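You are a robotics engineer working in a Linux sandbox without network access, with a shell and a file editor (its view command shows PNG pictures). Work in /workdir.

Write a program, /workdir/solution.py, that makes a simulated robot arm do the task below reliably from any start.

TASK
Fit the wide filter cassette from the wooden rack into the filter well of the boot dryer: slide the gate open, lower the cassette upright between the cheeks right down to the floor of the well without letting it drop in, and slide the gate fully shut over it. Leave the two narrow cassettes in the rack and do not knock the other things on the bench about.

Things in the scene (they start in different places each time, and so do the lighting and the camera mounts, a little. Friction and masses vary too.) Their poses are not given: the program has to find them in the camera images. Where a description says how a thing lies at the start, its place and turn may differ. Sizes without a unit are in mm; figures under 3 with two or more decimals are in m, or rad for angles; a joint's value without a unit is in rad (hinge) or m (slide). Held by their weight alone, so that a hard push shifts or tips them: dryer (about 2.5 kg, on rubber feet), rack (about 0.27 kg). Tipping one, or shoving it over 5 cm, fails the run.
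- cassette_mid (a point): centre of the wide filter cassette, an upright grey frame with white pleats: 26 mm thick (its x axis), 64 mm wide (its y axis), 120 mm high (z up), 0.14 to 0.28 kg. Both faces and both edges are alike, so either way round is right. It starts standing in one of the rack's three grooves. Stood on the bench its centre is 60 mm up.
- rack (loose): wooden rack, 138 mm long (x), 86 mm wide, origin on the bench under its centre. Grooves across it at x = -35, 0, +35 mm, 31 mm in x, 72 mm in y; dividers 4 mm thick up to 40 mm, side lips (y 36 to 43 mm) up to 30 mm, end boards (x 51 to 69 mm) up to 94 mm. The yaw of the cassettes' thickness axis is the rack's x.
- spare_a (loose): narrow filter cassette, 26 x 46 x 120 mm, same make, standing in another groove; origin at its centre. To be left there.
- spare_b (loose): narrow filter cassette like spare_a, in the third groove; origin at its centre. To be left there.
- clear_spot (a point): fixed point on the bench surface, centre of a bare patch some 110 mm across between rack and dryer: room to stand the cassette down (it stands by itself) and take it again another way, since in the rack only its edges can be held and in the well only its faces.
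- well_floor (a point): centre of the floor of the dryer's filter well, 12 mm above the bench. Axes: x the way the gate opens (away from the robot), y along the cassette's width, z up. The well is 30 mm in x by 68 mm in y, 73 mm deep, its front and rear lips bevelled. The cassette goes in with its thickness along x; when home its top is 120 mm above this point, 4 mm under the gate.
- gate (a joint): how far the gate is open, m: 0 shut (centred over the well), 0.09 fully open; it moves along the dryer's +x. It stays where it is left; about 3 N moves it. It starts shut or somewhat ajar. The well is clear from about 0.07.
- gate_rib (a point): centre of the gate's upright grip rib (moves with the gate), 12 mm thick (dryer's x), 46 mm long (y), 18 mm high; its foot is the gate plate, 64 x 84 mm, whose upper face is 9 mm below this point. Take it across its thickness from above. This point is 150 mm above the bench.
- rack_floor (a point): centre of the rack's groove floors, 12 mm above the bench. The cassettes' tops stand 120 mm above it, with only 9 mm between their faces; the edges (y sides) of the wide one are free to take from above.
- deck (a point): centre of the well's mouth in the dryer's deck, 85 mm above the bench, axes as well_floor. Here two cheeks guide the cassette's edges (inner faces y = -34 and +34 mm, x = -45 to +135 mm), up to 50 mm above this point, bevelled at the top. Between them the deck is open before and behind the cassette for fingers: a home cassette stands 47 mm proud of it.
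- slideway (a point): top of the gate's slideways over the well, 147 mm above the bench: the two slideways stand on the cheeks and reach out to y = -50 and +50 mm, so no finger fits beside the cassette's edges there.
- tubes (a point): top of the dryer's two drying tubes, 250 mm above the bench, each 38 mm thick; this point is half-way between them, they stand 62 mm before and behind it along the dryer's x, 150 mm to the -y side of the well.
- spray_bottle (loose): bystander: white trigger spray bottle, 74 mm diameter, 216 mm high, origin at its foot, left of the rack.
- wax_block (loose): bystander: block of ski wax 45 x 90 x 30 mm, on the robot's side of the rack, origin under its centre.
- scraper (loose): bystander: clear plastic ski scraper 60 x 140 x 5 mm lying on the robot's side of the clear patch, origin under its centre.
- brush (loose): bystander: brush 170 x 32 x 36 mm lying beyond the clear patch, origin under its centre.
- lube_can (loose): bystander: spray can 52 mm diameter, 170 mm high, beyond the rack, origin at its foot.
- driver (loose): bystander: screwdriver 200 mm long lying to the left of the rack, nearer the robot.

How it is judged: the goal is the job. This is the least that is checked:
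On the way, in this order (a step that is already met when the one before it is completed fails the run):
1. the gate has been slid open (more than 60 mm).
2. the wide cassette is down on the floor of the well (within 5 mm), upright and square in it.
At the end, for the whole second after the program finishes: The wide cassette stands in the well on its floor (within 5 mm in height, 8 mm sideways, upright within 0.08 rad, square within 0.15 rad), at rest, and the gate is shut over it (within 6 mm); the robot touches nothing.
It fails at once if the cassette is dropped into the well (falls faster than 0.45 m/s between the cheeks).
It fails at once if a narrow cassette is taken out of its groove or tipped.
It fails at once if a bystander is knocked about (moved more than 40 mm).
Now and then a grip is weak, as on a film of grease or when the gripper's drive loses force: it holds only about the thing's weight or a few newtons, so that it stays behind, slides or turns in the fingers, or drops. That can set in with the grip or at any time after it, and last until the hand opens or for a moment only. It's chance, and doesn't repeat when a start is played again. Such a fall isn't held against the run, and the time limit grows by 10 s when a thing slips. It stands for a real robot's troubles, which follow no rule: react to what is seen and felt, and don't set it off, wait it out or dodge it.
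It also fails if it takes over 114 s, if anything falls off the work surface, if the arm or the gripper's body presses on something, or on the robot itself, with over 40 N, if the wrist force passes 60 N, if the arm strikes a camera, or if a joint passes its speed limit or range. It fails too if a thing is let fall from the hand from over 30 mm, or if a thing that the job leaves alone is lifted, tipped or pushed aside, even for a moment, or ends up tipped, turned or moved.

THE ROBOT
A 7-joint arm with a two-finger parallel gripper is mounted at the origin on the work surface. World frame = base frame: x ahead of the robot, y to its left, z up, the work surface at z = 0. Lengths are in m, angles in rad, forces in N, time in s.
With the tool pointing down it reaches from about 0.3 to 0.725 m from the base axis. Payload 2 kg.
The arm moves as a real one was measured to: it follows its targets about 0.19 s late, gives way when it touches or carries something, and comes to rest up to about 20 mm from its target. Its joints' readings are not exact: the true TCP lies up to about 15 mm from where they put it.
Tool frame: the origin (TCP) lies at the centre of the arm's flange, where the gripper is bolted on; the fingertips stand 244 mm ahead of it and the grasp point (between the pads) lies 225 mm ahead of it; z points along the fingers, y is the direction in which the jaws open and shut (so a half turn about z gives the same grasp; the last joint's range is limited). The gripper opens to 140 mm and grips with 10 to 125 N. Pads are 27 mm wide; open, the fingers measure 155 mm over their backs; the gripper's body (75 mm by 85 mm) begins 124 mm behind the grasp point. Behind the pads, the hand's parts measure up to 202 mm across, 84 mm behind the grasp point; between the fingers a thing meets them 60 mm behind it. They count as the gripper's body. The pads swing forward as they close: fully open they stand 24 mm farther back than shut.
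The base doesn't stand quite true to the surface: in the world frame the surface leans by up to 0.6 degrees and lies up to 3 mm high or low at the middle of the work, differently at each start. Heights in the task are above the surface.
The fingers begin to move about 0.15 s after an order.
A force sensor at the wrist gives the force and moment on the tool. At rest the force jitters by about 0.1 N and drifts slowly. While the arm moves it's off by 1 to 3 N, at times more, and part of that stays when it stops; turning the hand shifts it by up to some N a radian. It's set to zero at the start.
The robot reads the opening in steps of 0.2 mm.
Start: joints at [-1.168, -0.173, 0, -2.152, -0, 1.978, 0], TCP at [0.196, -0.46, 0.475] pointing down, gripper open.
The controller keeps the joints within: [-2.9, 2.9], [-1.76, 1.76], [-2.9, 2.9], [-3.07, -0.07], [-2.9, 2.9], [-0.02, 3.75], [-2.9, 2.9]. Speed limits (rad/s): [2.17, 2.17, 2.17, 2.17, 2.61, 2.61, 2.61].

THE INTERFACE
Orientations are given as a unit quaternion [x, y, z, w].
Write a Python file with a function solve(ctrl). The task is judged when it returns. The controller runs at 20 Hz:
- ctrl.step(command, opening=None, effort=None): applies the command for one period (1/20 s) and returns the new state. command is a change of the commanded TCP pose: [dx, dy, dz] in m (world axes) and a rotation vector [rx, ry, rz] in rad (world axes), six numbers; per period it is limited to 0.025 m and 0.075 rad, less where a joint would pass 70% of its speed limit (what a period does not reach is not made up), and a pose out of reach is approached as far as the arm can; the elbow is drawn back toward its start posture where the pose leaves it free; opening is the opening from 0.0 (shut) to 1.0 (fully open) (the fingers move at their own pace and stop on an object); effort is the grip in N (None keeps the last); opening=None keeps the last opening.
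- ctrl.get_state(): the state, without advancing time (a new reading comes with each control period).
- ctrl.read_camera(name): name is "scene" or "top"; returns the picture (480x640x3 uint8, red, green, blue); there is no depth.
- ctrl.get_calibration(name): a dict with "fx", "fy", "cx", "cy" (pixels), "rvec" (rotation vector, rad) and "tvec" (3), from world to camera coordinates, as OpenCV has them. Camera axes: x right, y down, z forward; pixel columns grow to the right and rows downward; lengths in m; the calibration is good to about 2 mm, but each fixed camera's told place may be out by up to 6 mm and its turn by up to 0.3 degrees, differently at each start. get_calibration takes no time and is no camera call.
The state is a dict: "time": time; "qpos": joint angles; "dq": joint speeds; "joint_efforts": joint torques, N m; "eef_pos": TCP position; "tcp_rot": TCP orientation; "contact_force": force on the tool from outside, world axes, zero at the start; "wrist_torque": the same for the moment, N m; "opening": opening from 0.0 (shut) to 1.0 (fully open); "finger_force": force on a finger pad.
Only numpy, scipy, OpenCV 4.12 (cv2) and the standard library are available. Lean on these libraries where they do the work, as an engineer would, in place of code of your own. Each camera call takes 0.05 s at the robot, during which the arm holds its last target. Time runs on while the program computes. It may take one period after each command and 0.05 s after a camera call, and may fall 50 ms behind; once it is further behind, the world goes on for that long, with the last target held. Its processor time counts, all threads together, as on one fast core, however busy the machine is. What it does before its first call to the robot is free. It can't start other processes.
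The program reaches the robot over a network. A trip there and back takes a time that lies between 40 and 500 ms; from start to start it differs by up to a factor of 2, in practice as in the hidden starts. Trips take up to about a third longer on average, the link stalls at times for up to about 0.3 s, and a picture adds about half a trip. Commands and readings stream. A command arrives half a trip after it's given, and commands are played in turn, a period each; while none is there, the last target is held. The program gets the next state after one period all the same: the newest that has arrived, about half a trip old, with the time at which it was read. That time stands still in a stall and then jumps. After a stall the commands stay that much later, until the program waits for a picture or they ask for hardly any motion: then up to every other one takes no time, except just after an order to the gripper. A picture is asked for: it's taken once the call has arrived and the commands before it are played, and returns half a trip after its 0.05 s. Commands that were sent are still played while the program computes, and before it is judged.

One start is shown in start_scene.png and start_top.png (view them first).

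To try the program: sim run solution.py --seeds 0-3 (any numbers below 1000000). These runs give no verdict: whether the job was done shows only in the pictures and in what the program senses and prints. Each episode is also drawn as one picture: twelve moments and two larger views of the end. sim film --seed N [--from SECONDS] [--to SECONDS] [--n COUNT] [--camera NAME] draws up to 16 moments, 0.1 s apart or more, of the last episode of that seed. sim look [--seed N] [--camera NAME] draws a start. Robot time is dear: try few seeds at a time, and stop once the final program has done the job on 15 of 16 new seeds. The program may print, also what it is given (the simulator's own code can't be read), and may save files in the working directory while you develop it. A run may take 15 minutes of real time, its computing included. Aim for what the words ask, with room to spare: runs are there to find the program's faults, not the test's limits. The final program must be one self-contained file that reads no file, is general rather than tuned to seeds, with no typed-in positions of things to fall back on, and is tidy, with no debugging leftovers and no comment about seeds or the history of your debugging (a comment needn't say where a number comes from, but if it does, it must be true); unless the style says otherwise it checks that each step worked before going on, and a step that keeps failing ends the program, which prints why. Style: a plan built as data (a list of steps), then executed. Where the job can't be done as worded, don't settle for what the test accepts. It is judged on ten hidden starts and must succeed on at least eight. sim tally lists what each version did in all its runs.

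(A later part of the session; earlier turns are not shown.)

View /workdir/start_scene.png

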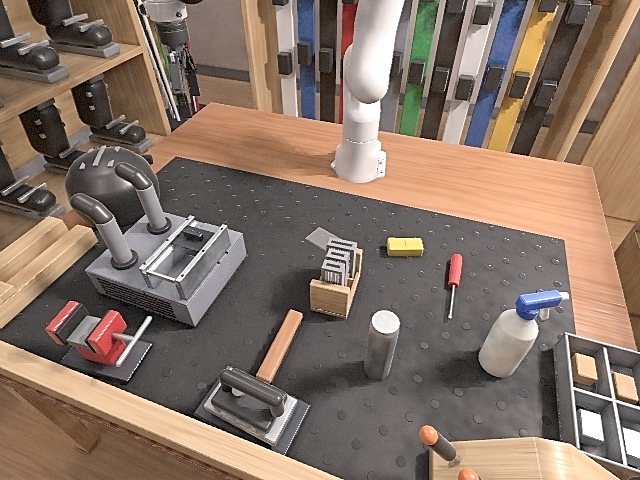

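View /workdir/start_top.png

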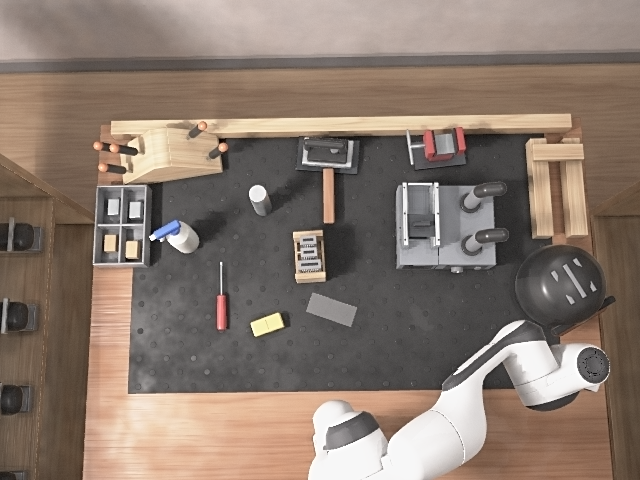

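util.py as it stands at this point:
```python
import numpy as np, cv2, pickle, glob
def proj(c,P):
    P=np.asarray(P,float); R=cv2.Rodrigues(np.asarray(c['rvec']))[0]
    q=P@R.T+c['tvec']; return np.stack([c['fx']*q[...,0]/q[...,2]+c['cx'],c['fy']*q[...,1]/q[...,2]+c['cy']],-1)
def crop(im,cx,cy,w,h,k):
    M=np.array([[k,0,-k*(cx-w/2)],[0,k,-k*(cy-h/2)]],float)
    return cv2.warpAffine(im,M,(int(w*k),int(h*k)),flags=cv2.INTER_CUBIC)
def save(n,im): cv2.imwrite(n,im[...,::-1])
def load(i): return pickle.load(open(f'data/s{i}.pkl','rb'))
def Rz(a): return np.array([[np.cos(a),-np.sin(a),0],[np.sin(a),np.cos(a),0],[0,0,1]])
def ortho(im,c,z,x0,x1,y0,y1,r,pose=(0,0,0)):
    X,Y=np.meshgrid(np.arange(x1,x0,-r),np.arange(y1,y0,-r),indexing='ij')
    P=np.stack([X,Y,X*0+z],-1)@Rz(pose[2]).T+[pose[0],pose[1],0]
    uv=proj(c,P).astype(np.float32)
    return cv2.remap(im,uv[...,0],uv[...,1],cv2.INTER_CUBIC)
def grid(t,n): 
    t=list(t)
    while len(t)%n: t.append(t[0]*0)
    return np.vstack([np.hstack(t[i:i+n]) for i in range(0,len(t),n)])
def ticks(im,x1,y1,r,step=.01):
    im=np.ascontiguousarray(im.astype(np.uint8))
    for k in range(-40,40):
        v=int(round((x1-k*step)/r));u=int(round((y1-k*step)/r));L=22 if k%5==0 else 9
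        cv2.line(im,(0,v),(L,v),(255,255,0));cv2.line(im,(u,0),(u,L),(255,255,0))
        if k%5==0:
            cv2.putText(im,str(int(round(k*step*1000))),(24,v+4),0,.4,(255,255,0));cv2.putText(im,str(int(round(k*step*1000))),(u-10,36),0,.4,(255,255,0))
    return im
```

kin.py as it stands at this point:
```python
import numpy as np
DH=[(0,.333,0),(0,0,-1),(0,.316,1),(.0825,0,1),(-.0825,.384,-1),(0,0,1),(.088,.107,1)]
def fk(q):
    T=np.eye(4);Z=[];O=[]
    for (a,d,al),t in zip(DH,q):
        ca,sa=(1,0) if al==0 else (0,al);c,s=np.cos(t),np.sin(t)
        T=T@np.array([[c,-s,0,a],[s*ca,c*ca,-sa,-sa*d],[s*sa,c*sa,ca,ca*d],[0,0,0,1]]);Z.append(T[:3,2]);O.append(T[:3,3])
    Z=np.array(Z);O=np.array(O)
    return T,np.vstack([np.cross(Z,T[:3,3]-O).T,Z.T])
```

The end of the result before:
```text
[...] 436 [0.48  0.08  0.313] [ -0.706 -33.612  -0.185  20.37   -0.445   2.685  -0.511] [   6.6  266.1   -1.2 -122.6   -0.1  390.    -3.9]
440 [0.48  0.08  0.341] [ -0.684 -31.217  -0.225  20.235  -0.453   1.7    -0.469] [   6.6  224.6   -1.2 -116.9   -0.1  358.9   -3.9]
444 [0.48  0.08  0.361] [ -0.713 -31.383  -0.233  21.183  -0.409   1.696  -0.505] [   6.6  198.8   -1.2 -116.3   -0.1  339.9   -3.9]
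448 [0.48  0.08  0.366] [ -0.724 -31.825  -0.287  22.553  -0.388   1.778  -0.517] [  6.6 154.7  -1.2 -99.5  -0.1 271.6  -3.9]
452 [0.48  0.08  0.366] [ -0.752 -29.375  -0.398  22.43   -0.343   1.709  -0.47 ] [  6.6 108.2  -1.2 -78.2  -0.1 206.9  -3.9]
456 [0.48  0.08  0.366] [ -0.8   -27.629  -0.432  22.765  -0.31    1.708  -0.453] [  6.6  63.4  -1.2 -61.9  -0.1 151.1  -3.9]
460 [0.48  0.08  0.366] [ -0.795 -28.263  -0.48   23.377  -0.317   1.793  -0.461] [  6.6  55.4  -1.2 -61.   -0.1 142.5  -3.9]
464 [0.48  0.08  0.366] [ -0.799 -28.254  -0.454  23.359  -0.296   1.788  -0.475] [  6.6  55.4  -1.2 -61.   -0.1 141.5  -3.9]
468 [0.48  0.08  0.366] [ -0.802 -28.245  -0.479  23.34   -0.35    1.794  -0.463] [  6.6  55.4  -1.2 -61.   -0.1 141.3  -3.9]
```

```bash
cd /workdir; python3 - <<'E'
from util import *;from kin import *
from scipy.spatial.transform import Rotation as Ro
log,pics,cs,ct=pickle.load(open('data/exp1.pkl','rb'))
np.set_printoptions(precision=2,suppress=True,linewidth=200)
Kq=np.diag([40,30,50,25,35,25,10.]);Kx=np.diag([400,400,400,15,15,15.])
for k in [0,60,66,72,78,108,114,122,150,205,222,234,248,260,286,302,312,348,352,380,390,400,420,462,477]:
    s=log[k][1];c=log[max(0,k-4)][0];T,J=fk(s['qpos'])
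    Rc=Ro.from_euler('z',c[3])*Ro.from_euler('x',np.pi)
    e=np.r_[c[:3]-s['eef_pos']+[0,0,.0017],(Rc*Ro.from_quat(s['tcp_rot']).inv()).as_rotvec()]
    print(k,(Kq+J.T@Kx@J)@np.linalg.pinv(J)@e,np.round((log[k+1][1]['qpos']-log[k-1 if k else 0][1]['qpos'])*1e4).astype(int))
E
```

```text
0 [ 0.19 -0.7   0.22  0.56  0.03  0.08  0.01] [0 0 0 0 0 0 0]
60 [2.21 2.39 6.36 4.7  0.51 1.08 1.63] [310 405 129 320 -93  45 691]
66 [-0.83  0.52  0.09  2.51 -0.43  0.68  0.63] [181 160 -75  96 -95   5 170]
72 [-0.36 -0.19  0.25  2.22 -0.41  0.69  0.52] [ 236   45 -215    5  -70    0   53]
78 [-0.34 -0.1   0.26  2.12 -0.44  0.73  0.52] [ 172   25 -144    0  -47    5   42]
108 [-0.06  0.36  0.39 -0.68 -0.62  1.01  0.54] [ 114   98  -98 -115  -38  191   29]
114 [-0.06 -1.06  0.27  0.71 -0.61  0.81  0.54] [ 128    0 -123    0  -21    9   18]
122 [-0.1  -0.83  0.25  0.55 -0.62  0.76  0.54] [ 72   0 -70   0 -13   0  10]
150 [-0.11 -0.44  0.26  0.3  -0.64  0.7   0.54] [ 56   0 -55   0 -10   0   8]
205 [ 0.09 -0.27  0.12  0.22 -0.86  0.65 -0.52] [ 0  0  0  0  0  0 -3]
222 [ 0.   -0.31  0.02  0.7  -0.87  0.66 -0.51] [0 1 0 0 0 1 0]
234 [-0.08 -0.29 -0.06  1.14 -0.87  0.66 -0.5 ] [0 3 0 0 0 2 0]
248 [-0.17 -0.29 -0.16  1.6  -0.87  0.66 -0.5 ] [0 2 0 0 0 1 0]
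260 [ 0.07 -0.98  0.1   0.51 -0.85  0.45 -0.48] [0 0 0 0 0 0 0]
286 [ 0.53 -0.9   0.63  0.63 -0.77  0.47 -0.35] [6 0 0 0 0 0 0]
302 [ 0.57 -0.86  0.7   0.7  -0.73  0.48 -0.26] [0 0 0 0 0 0 0]
312 [-0.64 -0.98 -0.63  0.51 -0.87  0.45 -0.39] [ 0  0 -1  0  0  0  0]
348 [-0.47 -0.81 -0.52  0.4  -0.79  0.68 -0.45] [0 0 0 0 0 8 0]
352 [-0.46 -0.8  -0.52  0.38 -0.79  0.66 -0.45] [0 0 0 0 0 1 0]
380 [-0.44  0.52 -0.5  -0.44 -0.76  0.73 -0.46] [ 0 33  0 -5  0 39  0]
390 [-0.43  0.56 -0.5  -0.46 -0.76  0.73 -0.46] [ 0 37  0 -5  0 42  0]
400 [-0.42  0.54 -0.49 -0.45 -0.75  0.73 -0.47] [ 0 38  0 -4  0 42  0]
420 [-0.42  1.33 -0.48 -0.9  -0.74  0.81 -0.47] [0 0 0 0 0 0 0]
462 [-0.57 -1.67 -0.57  1.45 -0.85 -0.79 -0.41] [ 0  0  0  0  0 -5  0]
Traceback (most recent call last):
  File "<stdin>", line 10, in <module>
IndexError: list index out of range
```

```bash
cd /workdir; cat > t2.py <<'E'
from util import *
r=.003
def tmpl(a,boxes,R=.1):
    X,Y=np.meshgrid(np.arange(R,-R-1e-9,-r),np.arange(R,-R-1e-9,-r),indexing='ij')
    x=X*np.cos(a)+Y*np.sin(a);y=-X*np.sin(a)+Y*np.cos(a)
    t=np.zeros(X.shape,np.float32)
    for x0,x1,y0,y1,v in boxes: 
        w=np.clip(np.minimum(np.minimum(x-x0,x1-x),np.minimum(y-y0,y1-y))/r+.5,0,1);t+=w*(v-t)
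    return t
poses=[];out=[];o2=[]
for i in range(24):
    d=load(i);im=d['top'].astype(np.float32);g=im[...,0]-im[...,2]
    o=ortho(g,d['top_cal'],.094,.2,.85,-.2,.6,r).astype(np.float32)
    B=[(-.069,.069,-.043,.043,.5),(-.051,.051,-.03,.03,0),(.051,.069,-.043,.043,1),(-.069,-.051,-.043,.043,1)]
    best=max((cv2.minMaxLoc(cv2.matchTemplate(o,tmpl(a,B,.099),cv2.TM_CCOEFF_NORMED))[1::2]+(a,) for a in np.arange(-1.57,1.57,.03)))
    s,(u,v),a=best;p=(.85-v*r-.099,.6-u*r-.099,a);poses.append(p);print(i,round(s,2),np.round(p,3))
    out.append(ticks(ortho(d['top'],d['top_cal'],.132,-.08,.08,-.06,.06,.0005,p),.08,.06,.0005))
    o2.append(ticks(ortho(d['scene'],d['scene_cal'],.132,-.08,.08,-.06,.06,.0005,p),.08,.06,.0005))
pickle.dump(poses,open('poses1.pkl','wb'))
save('pics/a.png',grid(out,8));save('pics/b.png',grid(o2,8))
E
python3 t2.py
```

View /workdir/pics/a.png

View /workdir/pics/b.png

```text
0 0.74 [0.487 0.327 0.47 ]
1 0.74 [0.604 0.189 0.02 ]
2 0.75 [ 0.472  0.087 -0.16 ]
3 0.75 [ 0.505  0.216 -0.13 ]
4 0.76 [0.616 0.243 0.35 ]
5 0.59 [ 0.334  0.36  -1.42 ]
6 0.74 [ 0.619  0.231 -0.31 ]
7 0.72 [0.583 0.267 0.26 ]
8 0.79 [ 0.514  0.165 -0.4  ]
9 0.77 [ 0.607  0.216 -0.7  ]
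10 0.8 [ 0.454  0.288 -0.31 ]
11 0.77 [0.49  0.303 0.5  ]
12 0.82 [0.52  0.273 0.62 ]
13 0.8 [0.541 0.261 0.47 ]
14 0.74 [ 0.649  0.234 -0.61 ]
15 0.76 [0.484 0.375 0.38 ]
16 0.75 [ 0.643  0.267 -0.01 ]
17 0.8 [0.547 0.246 0.35 ]
18 0.87 [ 0.436  0.138 -0.46 ]
19 0.78 [ 0.646  0.183 -0.13 ]
20 0.68 [ 0.61   0.135 -0.01 ]
21 0.77 [0.628 0.12  0.23 ]
22 0.82 [0.472 0.213 0.53 ]
23 0.82 [0.481 0.189 0.02 ]
```

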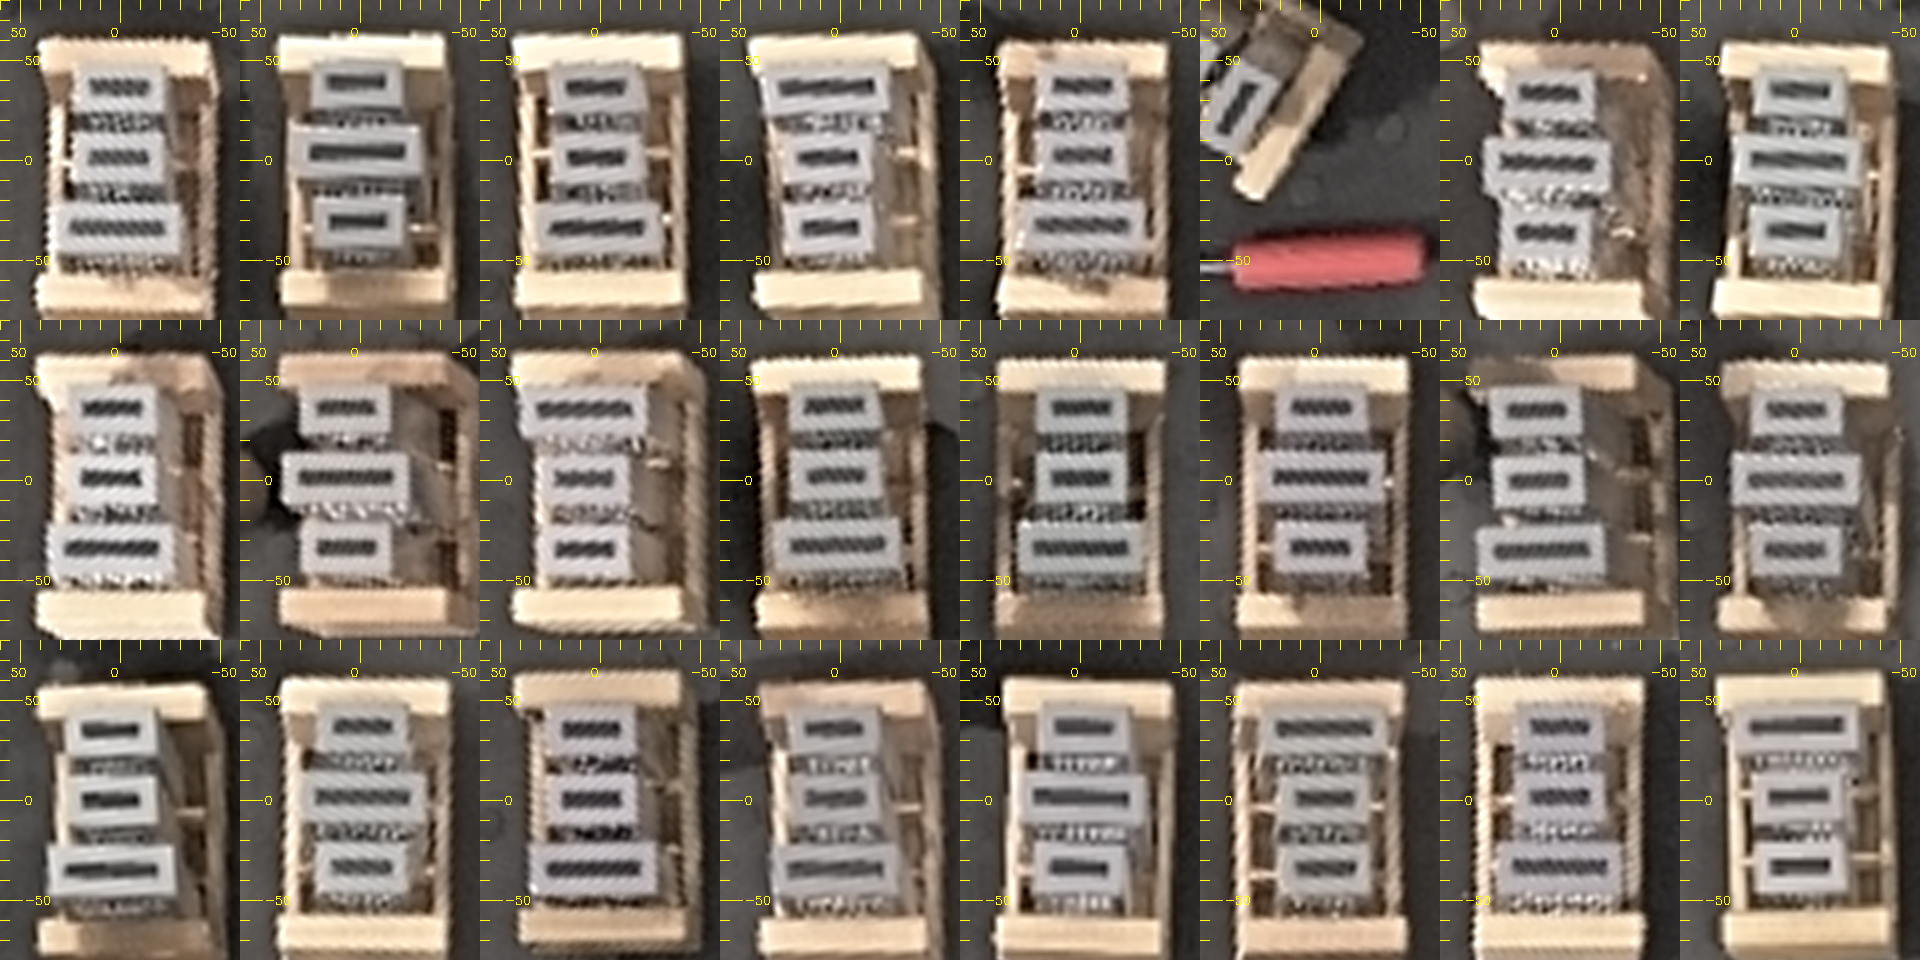

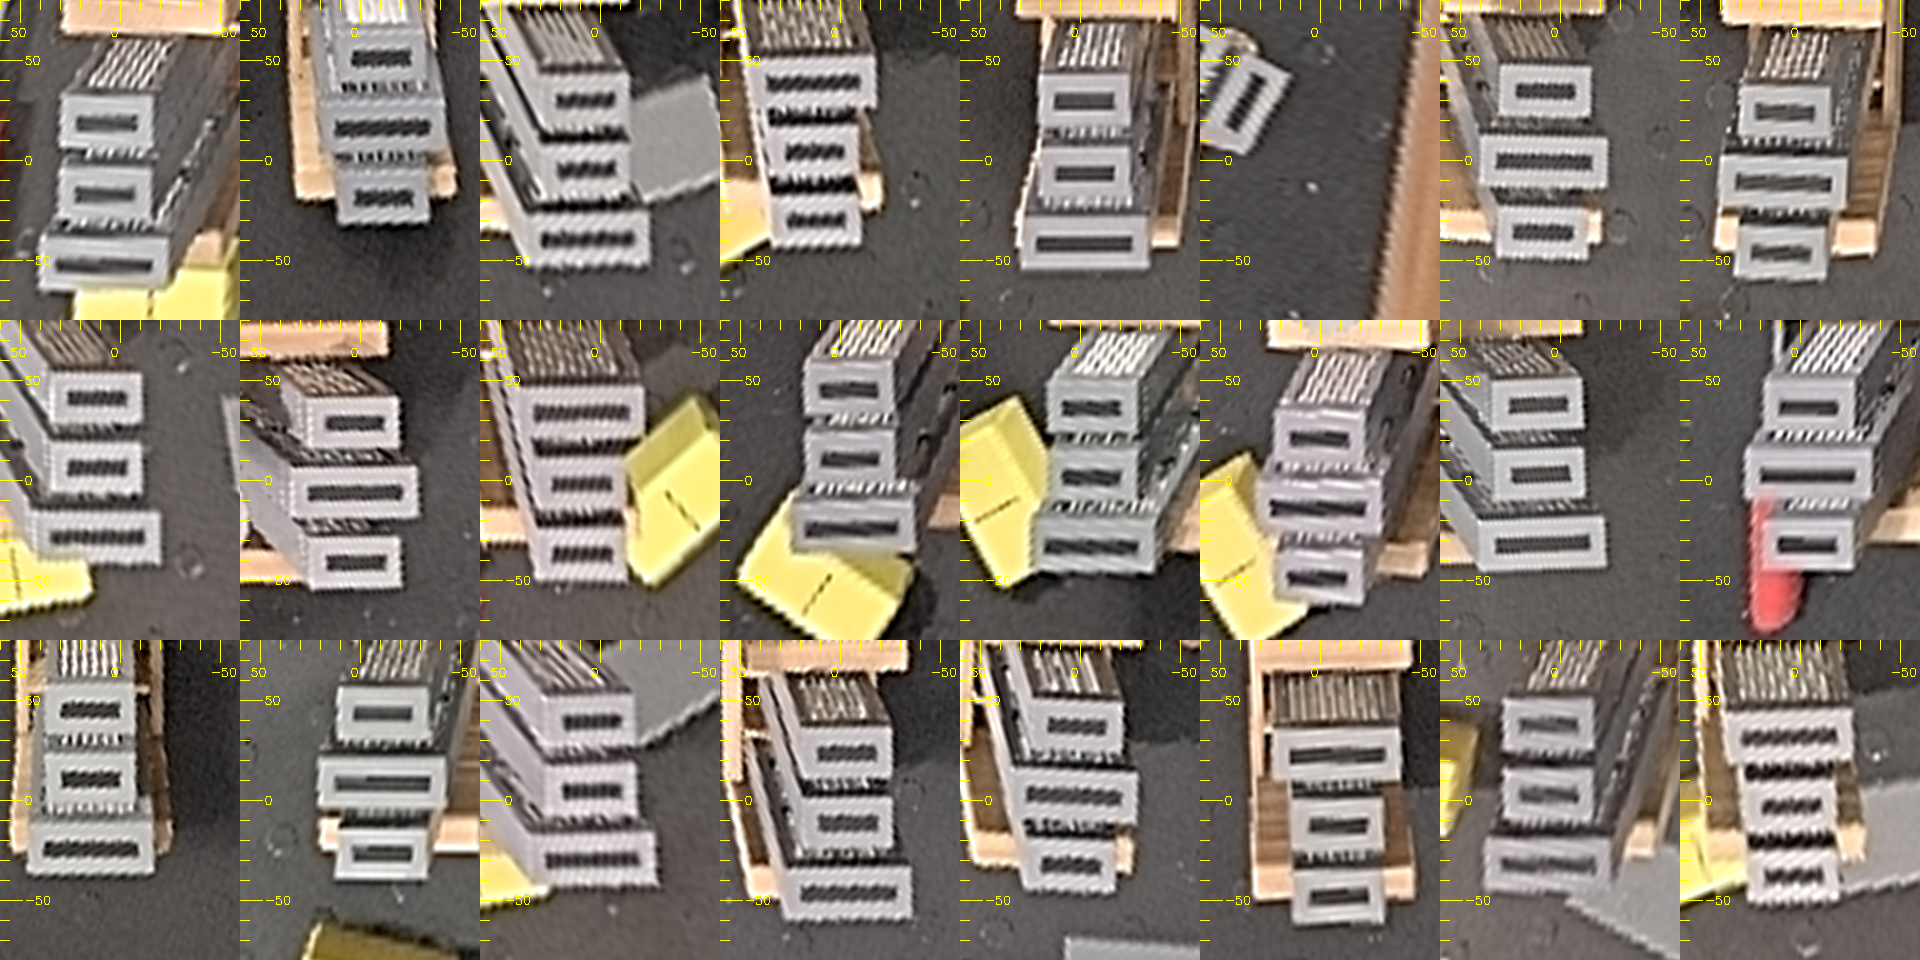

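```bash
cd /workdir; cat > p_head.py <<'E'
"""Fit the wide filter cassette from the rack into the boot dryer's well.

The cameras find the rack, the dryer and a bare patch of bench. Touching the dryer then ties
the camera's view to the arm's own joint readings. The job itself is the list PLAN at the end.
"""
from collections import deque, namedtuple

import cv2
import numpy as np
from scipy import ndimage, optimize
from scipy.spatial.transform import Rotation

cv2.setNumThreads(1)

# Things: lengths in m, heights above the bench.
THICK, WIDE, NARROW, HIGH = 0.026, 0.064, 0.046, 0.120
FLOOR_Z = 0.012                     # floor of the well and of the rack's grooves
GROOVES = (-0.035, 0.0, 0.035)
RACK_BOX = (-0.069, 0.069, -0.043, 0.043)
DRYER_BOX = (-0.090, 0.145, -0.220, 0.055)
DECK_Z, PLATE_Z, SLIDE_Z, RIB_Z = 0.085, 0.141, 0.147, 0.159
SLIDE_SPAN, RIB_THICK, GATE_TRAVEL = 0.100, 0.012, 0.090
UP = np.array([0.0, 0.0, 1.0])


class StepFailed(Exception):
    """A step's own check found that it did not work."""


def turn(yaw):
    c, s = np.cos(yaw), np.sin(yaw)
    return np.array([[c, -s, 0.0], [s, c, 0.0], [0.0, 0.0, 1.0]])


def place(pose, points):
    """World coordinates of points given in the frame pose = (x, y, yaw)."""
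    return np.asarray(points, float) @ turn(pose[2]).T + [pose[0], pose[1], 0.0]


E
cat > p_vis.py <<'E'
# ---------------------------------------------------------------- vision

class View:
    """One picture with its calibration."""

    def __init__(self, image, calibration):
        self.rgb = image.astype(np.float32)
        self.grey = self.rgb.mean(axis=2)
        self.rot = cv2.Rodrigues(np.asarray(calibration["rvec"], float))[0]
        self.shift = np.asarray(calibration["tvec"], float)
        self.focal = np.array([calibration["fx"], calibration["fy"]])
        self.centre = np.array([calibration["cx"], calibration["cy"]])
        self.eye = -self.rot.T @ self.shift

    def pixels(self, points):
        p = points @ self.rot.T + self.shift
        return p[..., :2] / p[..., 2:] * self.focal + self.centre

    def sample(self, points):
        return ndimage.map_coordinates(self.grey, self.pixels(points).T[::-1], order=1)

    def plan_view(self, points, image=None):
        """The picture resampled on a grid of world points."""
        uv = self.pixels(points).astype(np.float32)
        return cv2.remap(self.grey if image is None else image, uv, None, cv2.INTER_LINEAR)


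def grid(box, z, cell):
    x, y = np.meshgrid(np.arange(box[0], box[1] + cell / 2, cell),
                       np.arange(box[2], box[3] + cell / 2, cell), indexing="ij")
    return np.stack([x, y, np.full_like(x, z)], axis=-1)


def outside(points, box):
    """Distance of points from a rectangle, negative within it."""
    dx = np.maximum(box[0] - points[..., 0], points[..., 0] - box[1])
    dy = np.maximum(box[2] - points[..., 1], points[..., 1] - box[3])
    return np.minimum(np.maximum(dx, dy), np.hypot(np.maximum(dx, 0), np.maximum(dy, 0))
                      + np.minimum(np.maximum(dx, dy), 0)) if False else \
        np.hypot(np.maximum(dx, 0), np.maximum(dy, 0)) + np.minimum(np.maximum(dx, dy), 0)


def patch(box, z, darkness, cell=0.0015):
    """A piece of a thing's surface: its points and their expected shades, as a unit vector.

    darkness(points) is the signed distance to the nearest edge, positive on its dark side.
    """
    points = grid(box, z, cell).reshape(-1, 3)
    shade = -np.tanh(darkness(points) / 0.0015)
    shade -= shade.mean()
    return points, shade / np.linalg.norm(shade)


def cassette_top(width, x=0.0, z=FLOOR_Z + HIGH):
    """The light top of a cassette with the dark slot in it."""
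    half = width / 2
    slot = (x - 0.004, x + 0.004, 0.008 - half, half - 0.008)
    return patch((x - 0.0105, x + 0.0105, 0.002 - half, half - 0.002), z,
                 lambda p: -outside(p, slot))


def rack_model(groove):
    return [cassette_top(WIDE if x == groove else NARROW, x) for x in GROOVES]


def dryer_model():
    """The housing's edges against the mat, the tubes' dark collars and the bright slideways."""
    x0, x1, y0, _ = DRYER_BOX
    model = [patch(box, DECK_Z, lambda p: outside(p, DRYER_BOX), 0.002) for box in (
        (x0 - 0.008, x0 + 0.008, -0.045, 0.045), (x0 - 0.008, x0 + 0.008, -0.210, -0.130),
        (x1 - 0.008, x1 + 0.008, -0.140, -0.075), (0.020, 0.090, y0 - 0.008, y0 + 0.008),
        (-0.085, -0.045, y0 - 0.008, y0 + 0.008))]
    for x in (-0.032, 0.092):
        model.append(patch((x - 0.036, x, -0.150, -0.114), DECK_Z + 0.004, lambda p: 0.005 - np.abs(
            np.hypot(p[:, 0] - x, p[:, 1] + 0.150) - 0.025), 0.002))
    for y in (-0.045, 0.045):
        for box in ((-0.045, 0.025, y - 0.012, y + 0.012), (0.065, 0.135, y - 0.012, y + 0.012)):
            model.append(patch(box, SLIDE_Z, lambda p: np.abs(p[:, 1] - y) - 0.005, 0.002))
    return model


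def likeness(view, model, pose):
    """Mean correlation between the model's patches at this pose and the picture."""
    seen = view.sample(place(pose, np.concatenate([points for points, _ in model])))
    parts = np.split(seen, np.cumsum([len(shade) for _, shade in model])[:-1])
    return np.mean([part @ shade / np.sqrt((part.var() + 25.0) * len(part))
                    for part, (_, shade) in zip(parts, model)])


def refine(view, model, pose):
    """(likeness, pose) of the best fit near pose."""
    unit = np.array([0.003, 0.003, 0.03])
    fit = optimize.minimize(lambda d: -likeness(view, model, pose + d * unit), np.zeros(3),
                            method="Nelder-Mead",
                            options={"initial_simplex": np.vstack([np.zeros(3), np.eye(3)]),
                                     "xatol": 0.04, "fatol": 1e-3})
    return -fit.fun, pose + fit.x * unit


def candidates(view, model, box, yaws, cell, count):
    """The few poses in box at which the model's shades best match the picture."""
    points = np.concatenate([p for p, _ in model])
    shades = np.concatenate([s for _, s in model])
    z = points[:, 2].mean()
    cells = grid(box, z, cell)
    plan = view.plan_view(cells)
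    nadir = np.r_[np.mean(box[:2]), np.mean(box[2:]), 0.0] - view.eye
    parallax = np.outer(z - points[:, 2], nadir[:2] / (z - view.eye[2]))
    best, best_yaw = np.full(plan.shape, -np.inf, np.float32), np.zeros(plan.shape)
    for yaw in yaws:
        index = np.rint(((points @ turn(yaw).T)[:, :2] + parallax) / cell).astype(int)
        low = np.minimum(index.min(axis=0), 0)
        kernel = np.zeros(np.maximum(index.max(axis=0), 0) - low + 1, np.float32)
        np.add.at(kernel, tuple((index - low).T), shades)
        score = cv2.filter2D(plan, -1, kernel, anchor=(-int(low[1]), -int(low[0])))
        best_yaw[score > best] = yaw
        best = np.maximum(best, score)
    peaks = np.argwhere(best == ndimage.maximum_filter(best, 7))
    peaks = peaks[np.argsort(-best[tuple(peaks.T)])[:count]]
    return [np.r_[cells[i, j, :2], best_yaw[i, j]] for i, j in peaks]


def best_fit(fits):
    return max(fits, key=lambda fit: fit[0])


WORK_AREA = (0.25, 0.78, -0.45, 0.52)


def find_dryer(view):
    model = dryer_model()
    starts = candidates(view, model, WORK_AREA, np.arange(-0.8, 0.81, 0.04), 0.004, 4)
    start = max(starts, key=lambda pose: likeness(view, model, pose))
    return refine(view, model, start)


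def find_rack(view, box=WORK_AREA, yaws=np.arange(-1.57, 1.57, 0.07)):
    """(likeness, the rack's pose, the x of the wide cassette's groove)."""
    starts = candidates(view, rack_model(None), box, yaws, 0.0025, 12)
    tries = [(likeness(view, model, pose), model, pose, groove) for groove in GROOVES
             for model in [rack_model(groove)] for pose in starts]
    tries.sort(key=lambda t: -t[0])
    return best_fit([(*refine(view, model, pose), groove) for _, model, pose, groove in tries[:4]])


E
python3 - <<'E'
s=open('/workdir/p_vis.py').read()
a=s.index("    return np.minimum(np.maximum(dx, dy), np.hypot");b=s.index("        np.hypot(np.maximum(dx, 0), np.maximum(dy, 0)) + np.min")
s=s[:a]+"    return "+s[b:].lstrip()
open('/workdir/p_vis.py','w').write(s)
E
cat > t3.py <<'E'
exec(open('p_head.py').read()+open('p_vis.py').read())
import util as U,time,pickle
np.set_printoptions(precision=3,suppress=True)
o1=[];o2=[];res=[]
for i in range(24):
    d=U.load(i);top=View(d['top'],d['top_cal']);sc=View(d['scene'],d['scene_cal'])
    t=time.process_time();sd,pd=find_dryer(top);t1=time.process_time()
    sr,pr,g=find_rack(top);t2=time.process_time()
    ss,ps,g2=find_rack(sc,(pr[0]-.09,pr[0]+.09,pr[1]-.09,pr[1]+.09),[pr[2]]);t3=time.process_time()
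    oth=[refine(top,rack_model(x),pr)[0] for x in GROOVES]
    print(i,'%.2f'%sd,pd,'| %.2f'%sr,pr,g,np.array(oth),'| %.2f'%ss,(ps-pr)*1000,g2==g,'%.2f %.2f %.2f'%(t1-t,t2-t1,t3-t2))
    res.append((pd,pr,g,ps))
    o1.append(U.ticks(U.ortho(d['top'],d['top_cal'],.147,-.07,.15,-.065,.065,.0006,pd),.15,.065,.0006))
    o2.append(U.ticks(U.ortho(d['scene'],d['scene_cal'],.147,-.07,.15,-.065,.065,.0006,pd),.15,.065,.0006))
pickle.dump(res,open('poses.pkl','wb'))
U.save('pics/a.png',U.grid(o1,8));U.save('pics/b.png',U.grid(o2,8))
E
python3 t3.py
```

View /workdir/pics/a.png

View /workdir/pics/b.png

```text
0 0.86 [ 0.461 -0.128 -0.245] | 0.97 [0.488 0.328 0.454] -0.035 [0.973 0.767 0.718] | 0.95 [-19.731  -2.513   1.353] True 0.23 0.38 0.11
1 0.86 [ 0.429 -0.161  0.223] | 0.97 [0.608 0.191 0.037] 0.0 [0.747 0.969 0.744] | 0.96 [ 11.96  -12.453   2.257] True 0.22 0.34 0.09
2 0.84 [ 0.489 -0.123 -0.207] | 0.97 [ 0.474  0.089 -0.15 ] -0.035 [0.972 0.733 0.724] | 0.96 [-5.429  6.008  5.85 ] True 0.21 0.32 0.07
3 0.87 [ 0.426 -0.214  0.043] | 0.97 [ 0.507  0.222 -0.108] 0.035 [0.697 0.754 0.969] | 0.95 [3.59  6.4   3.084] True 0.20 0.35 0.08
4 0.85 [ 0.428 -0.089 -0.211] | 0.97 [0.619 0.243 0.346] -0.035 [0.968 0.739 0.722] | 0.95 [-8.238 -4.013  5.4  ] True 0.23 0.37 0.09
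5 0.82 [ 0.609 -0.193 -0.111] | 0.97 [ 0.412  0.327 -0.382] 0.035 [0.689 0.673 0.969] | 0.97 [-3.597 -3.263 10.459] True 0.20 0.26 0.09
6 0.87 [ 0.558 -0.142 -0.06 ] | 0.97 [ 0.62   0.238 -0.334] 0.0 [0.742 0.972 0.737] | 0.97 [1.177 1.31  6.786] True 0.23 0.32 0.10
7 0.87 [ 0.546 -0.258 -0.137] | 0.97 [0.583 0.268 0.229] 0.0 [0.735 0.968 0.757] | 0.97 [-12.93    4.297   0.302] True 0.21 0.33 0.08
8 0.85 [ 0.498 -0.132  0.146] | 0.98 [ 0.517  0.169 -0.401] -0.035 [0.976 0.779 0.761] | 0.97 [7.541 4.492 3.173] True 0.21 0.36 0.10
9 0.86 [ 0.475 -0.162  0.14 ] | 0.98 [ 0.613  0.221 -0.694] 0.0 [0.726 0.975 0.713] | 0.98 [-8.91   1.465  3.722] True 0.21 0.31 0.09
10 0.88 [ 0.538 -0.257 -0.178] | 0.97 [ 0.457  0.296 -0.305] 0.035 [0.698 0.722 0.973] | 0.96 [-1.701  1.992  8.026] True 0.19 0.29 0.08
11 0.85 [ 0.558 -0.173 -0.23 ] | 0.97 [0.491 0.306 0.525] -0.035 [0.969 0.718 0.701] | 0.96 [10.179 -2.438 -5.829] True 0.18 0.28 0.08
12 0.84 [ 0.439 -0.205 -0.161] | 0.97 [0.521 0.273 0.617] -0.035 [0.973 0.688 0.709] | 0.95 [ 3.012 -3.99  -6.889] True 0.21 0.30 0.09
13 0.86 [ 0.467 -0.135 -0.115] | 0.97 [0.542 0.262 0.46 ] 0.0 [0.711 0.973 0.754] | 0.96 [-14.637  -5.956  -4.568] True 0.20 0.23 0.10
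14 0.87 [ 0.438 -0.182  0.103] | 0.97 [ 0.655  0.243 -0.575] -0.035 [0.974 0.688 0.658] | 0.97 [ 1.937 -2.471 -1.299] True 0.19 0.33 0.10
15 0.84 [ 0.608 -0.139 -0.226] | 0.97 [0.483 0.377 0.371] 0.0 [0.709 0.968 0.679] | 0.96 [ 3.985 -4.756 -1.241] True 0.14 0.25 0.06
16 0.85 [ 0.587 -0.08  -0.209] | 0.97 [ 0.643  0.272 -0.002] -0.035 [0.971 0.735 0.711] | 0.96 [10.336 10.05  -4.584] True 0.16 0.29 0.07
17 0.87 [ 0.523 -0.143 -0.068] | 0.97 [0.549 0.246 0.342] 0.0 [0.771 0.97  0.774] | 0.97 [ 9.602 -7.339  5.26 ] True 0.16 0.28 0.09
18 0.83 [ 0.562 -0.202 -0.212] | 0.98 [ 0.438  0.142 -0.442] -0.035 [0.977 0.764 0.722] | 0.96 [ 3.669 -1.804 -6.983] True 0.21 0.32 0.10
19 0.87 [ 0.497 -0.141 -0.217] | 0.96 [ 0.647  0.186 -0.118] -0.035 [0.963 0.756 0.727] | 0.97 [-13.164  -4.854   1.636] True 0.22 0.30 0.09
20 0.85 [ 0.451 -0.188  0.017] | 0.97 [ 0.611  0.134 -0.044] 0.0 [0.785 0.969 0.795] | 0.97 [ 0.719  3.827 -7.855] True 0.21 0.34 0.09
21 0.90 [ 0.56  -0.219 -0.206] | 0.97 [0.629 0.118 0.239] 0.035 [0.738 0.73  0.974] | 0.97 [-12.052  -9.741   3.867] True 0.19 0.25 0.06
22 0.87 [ 0.44  -0.08  -0.006] | 0.97 [0.473 0.214 0.527] -0.035 [0.97  0.723 0.753] | 0.96 [-2.157  5.439 -0.85 ] True 0.18 0.30 0.08
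23 0.90 [ 0.499 -0.063 -0.196] | 0.97 [0.483 0.19  0.048] 0.035 [0.737 0.775 0.971] | 0.96 [-5.363  3.209  6.79 ] True 0.22 0.31 0.05
```

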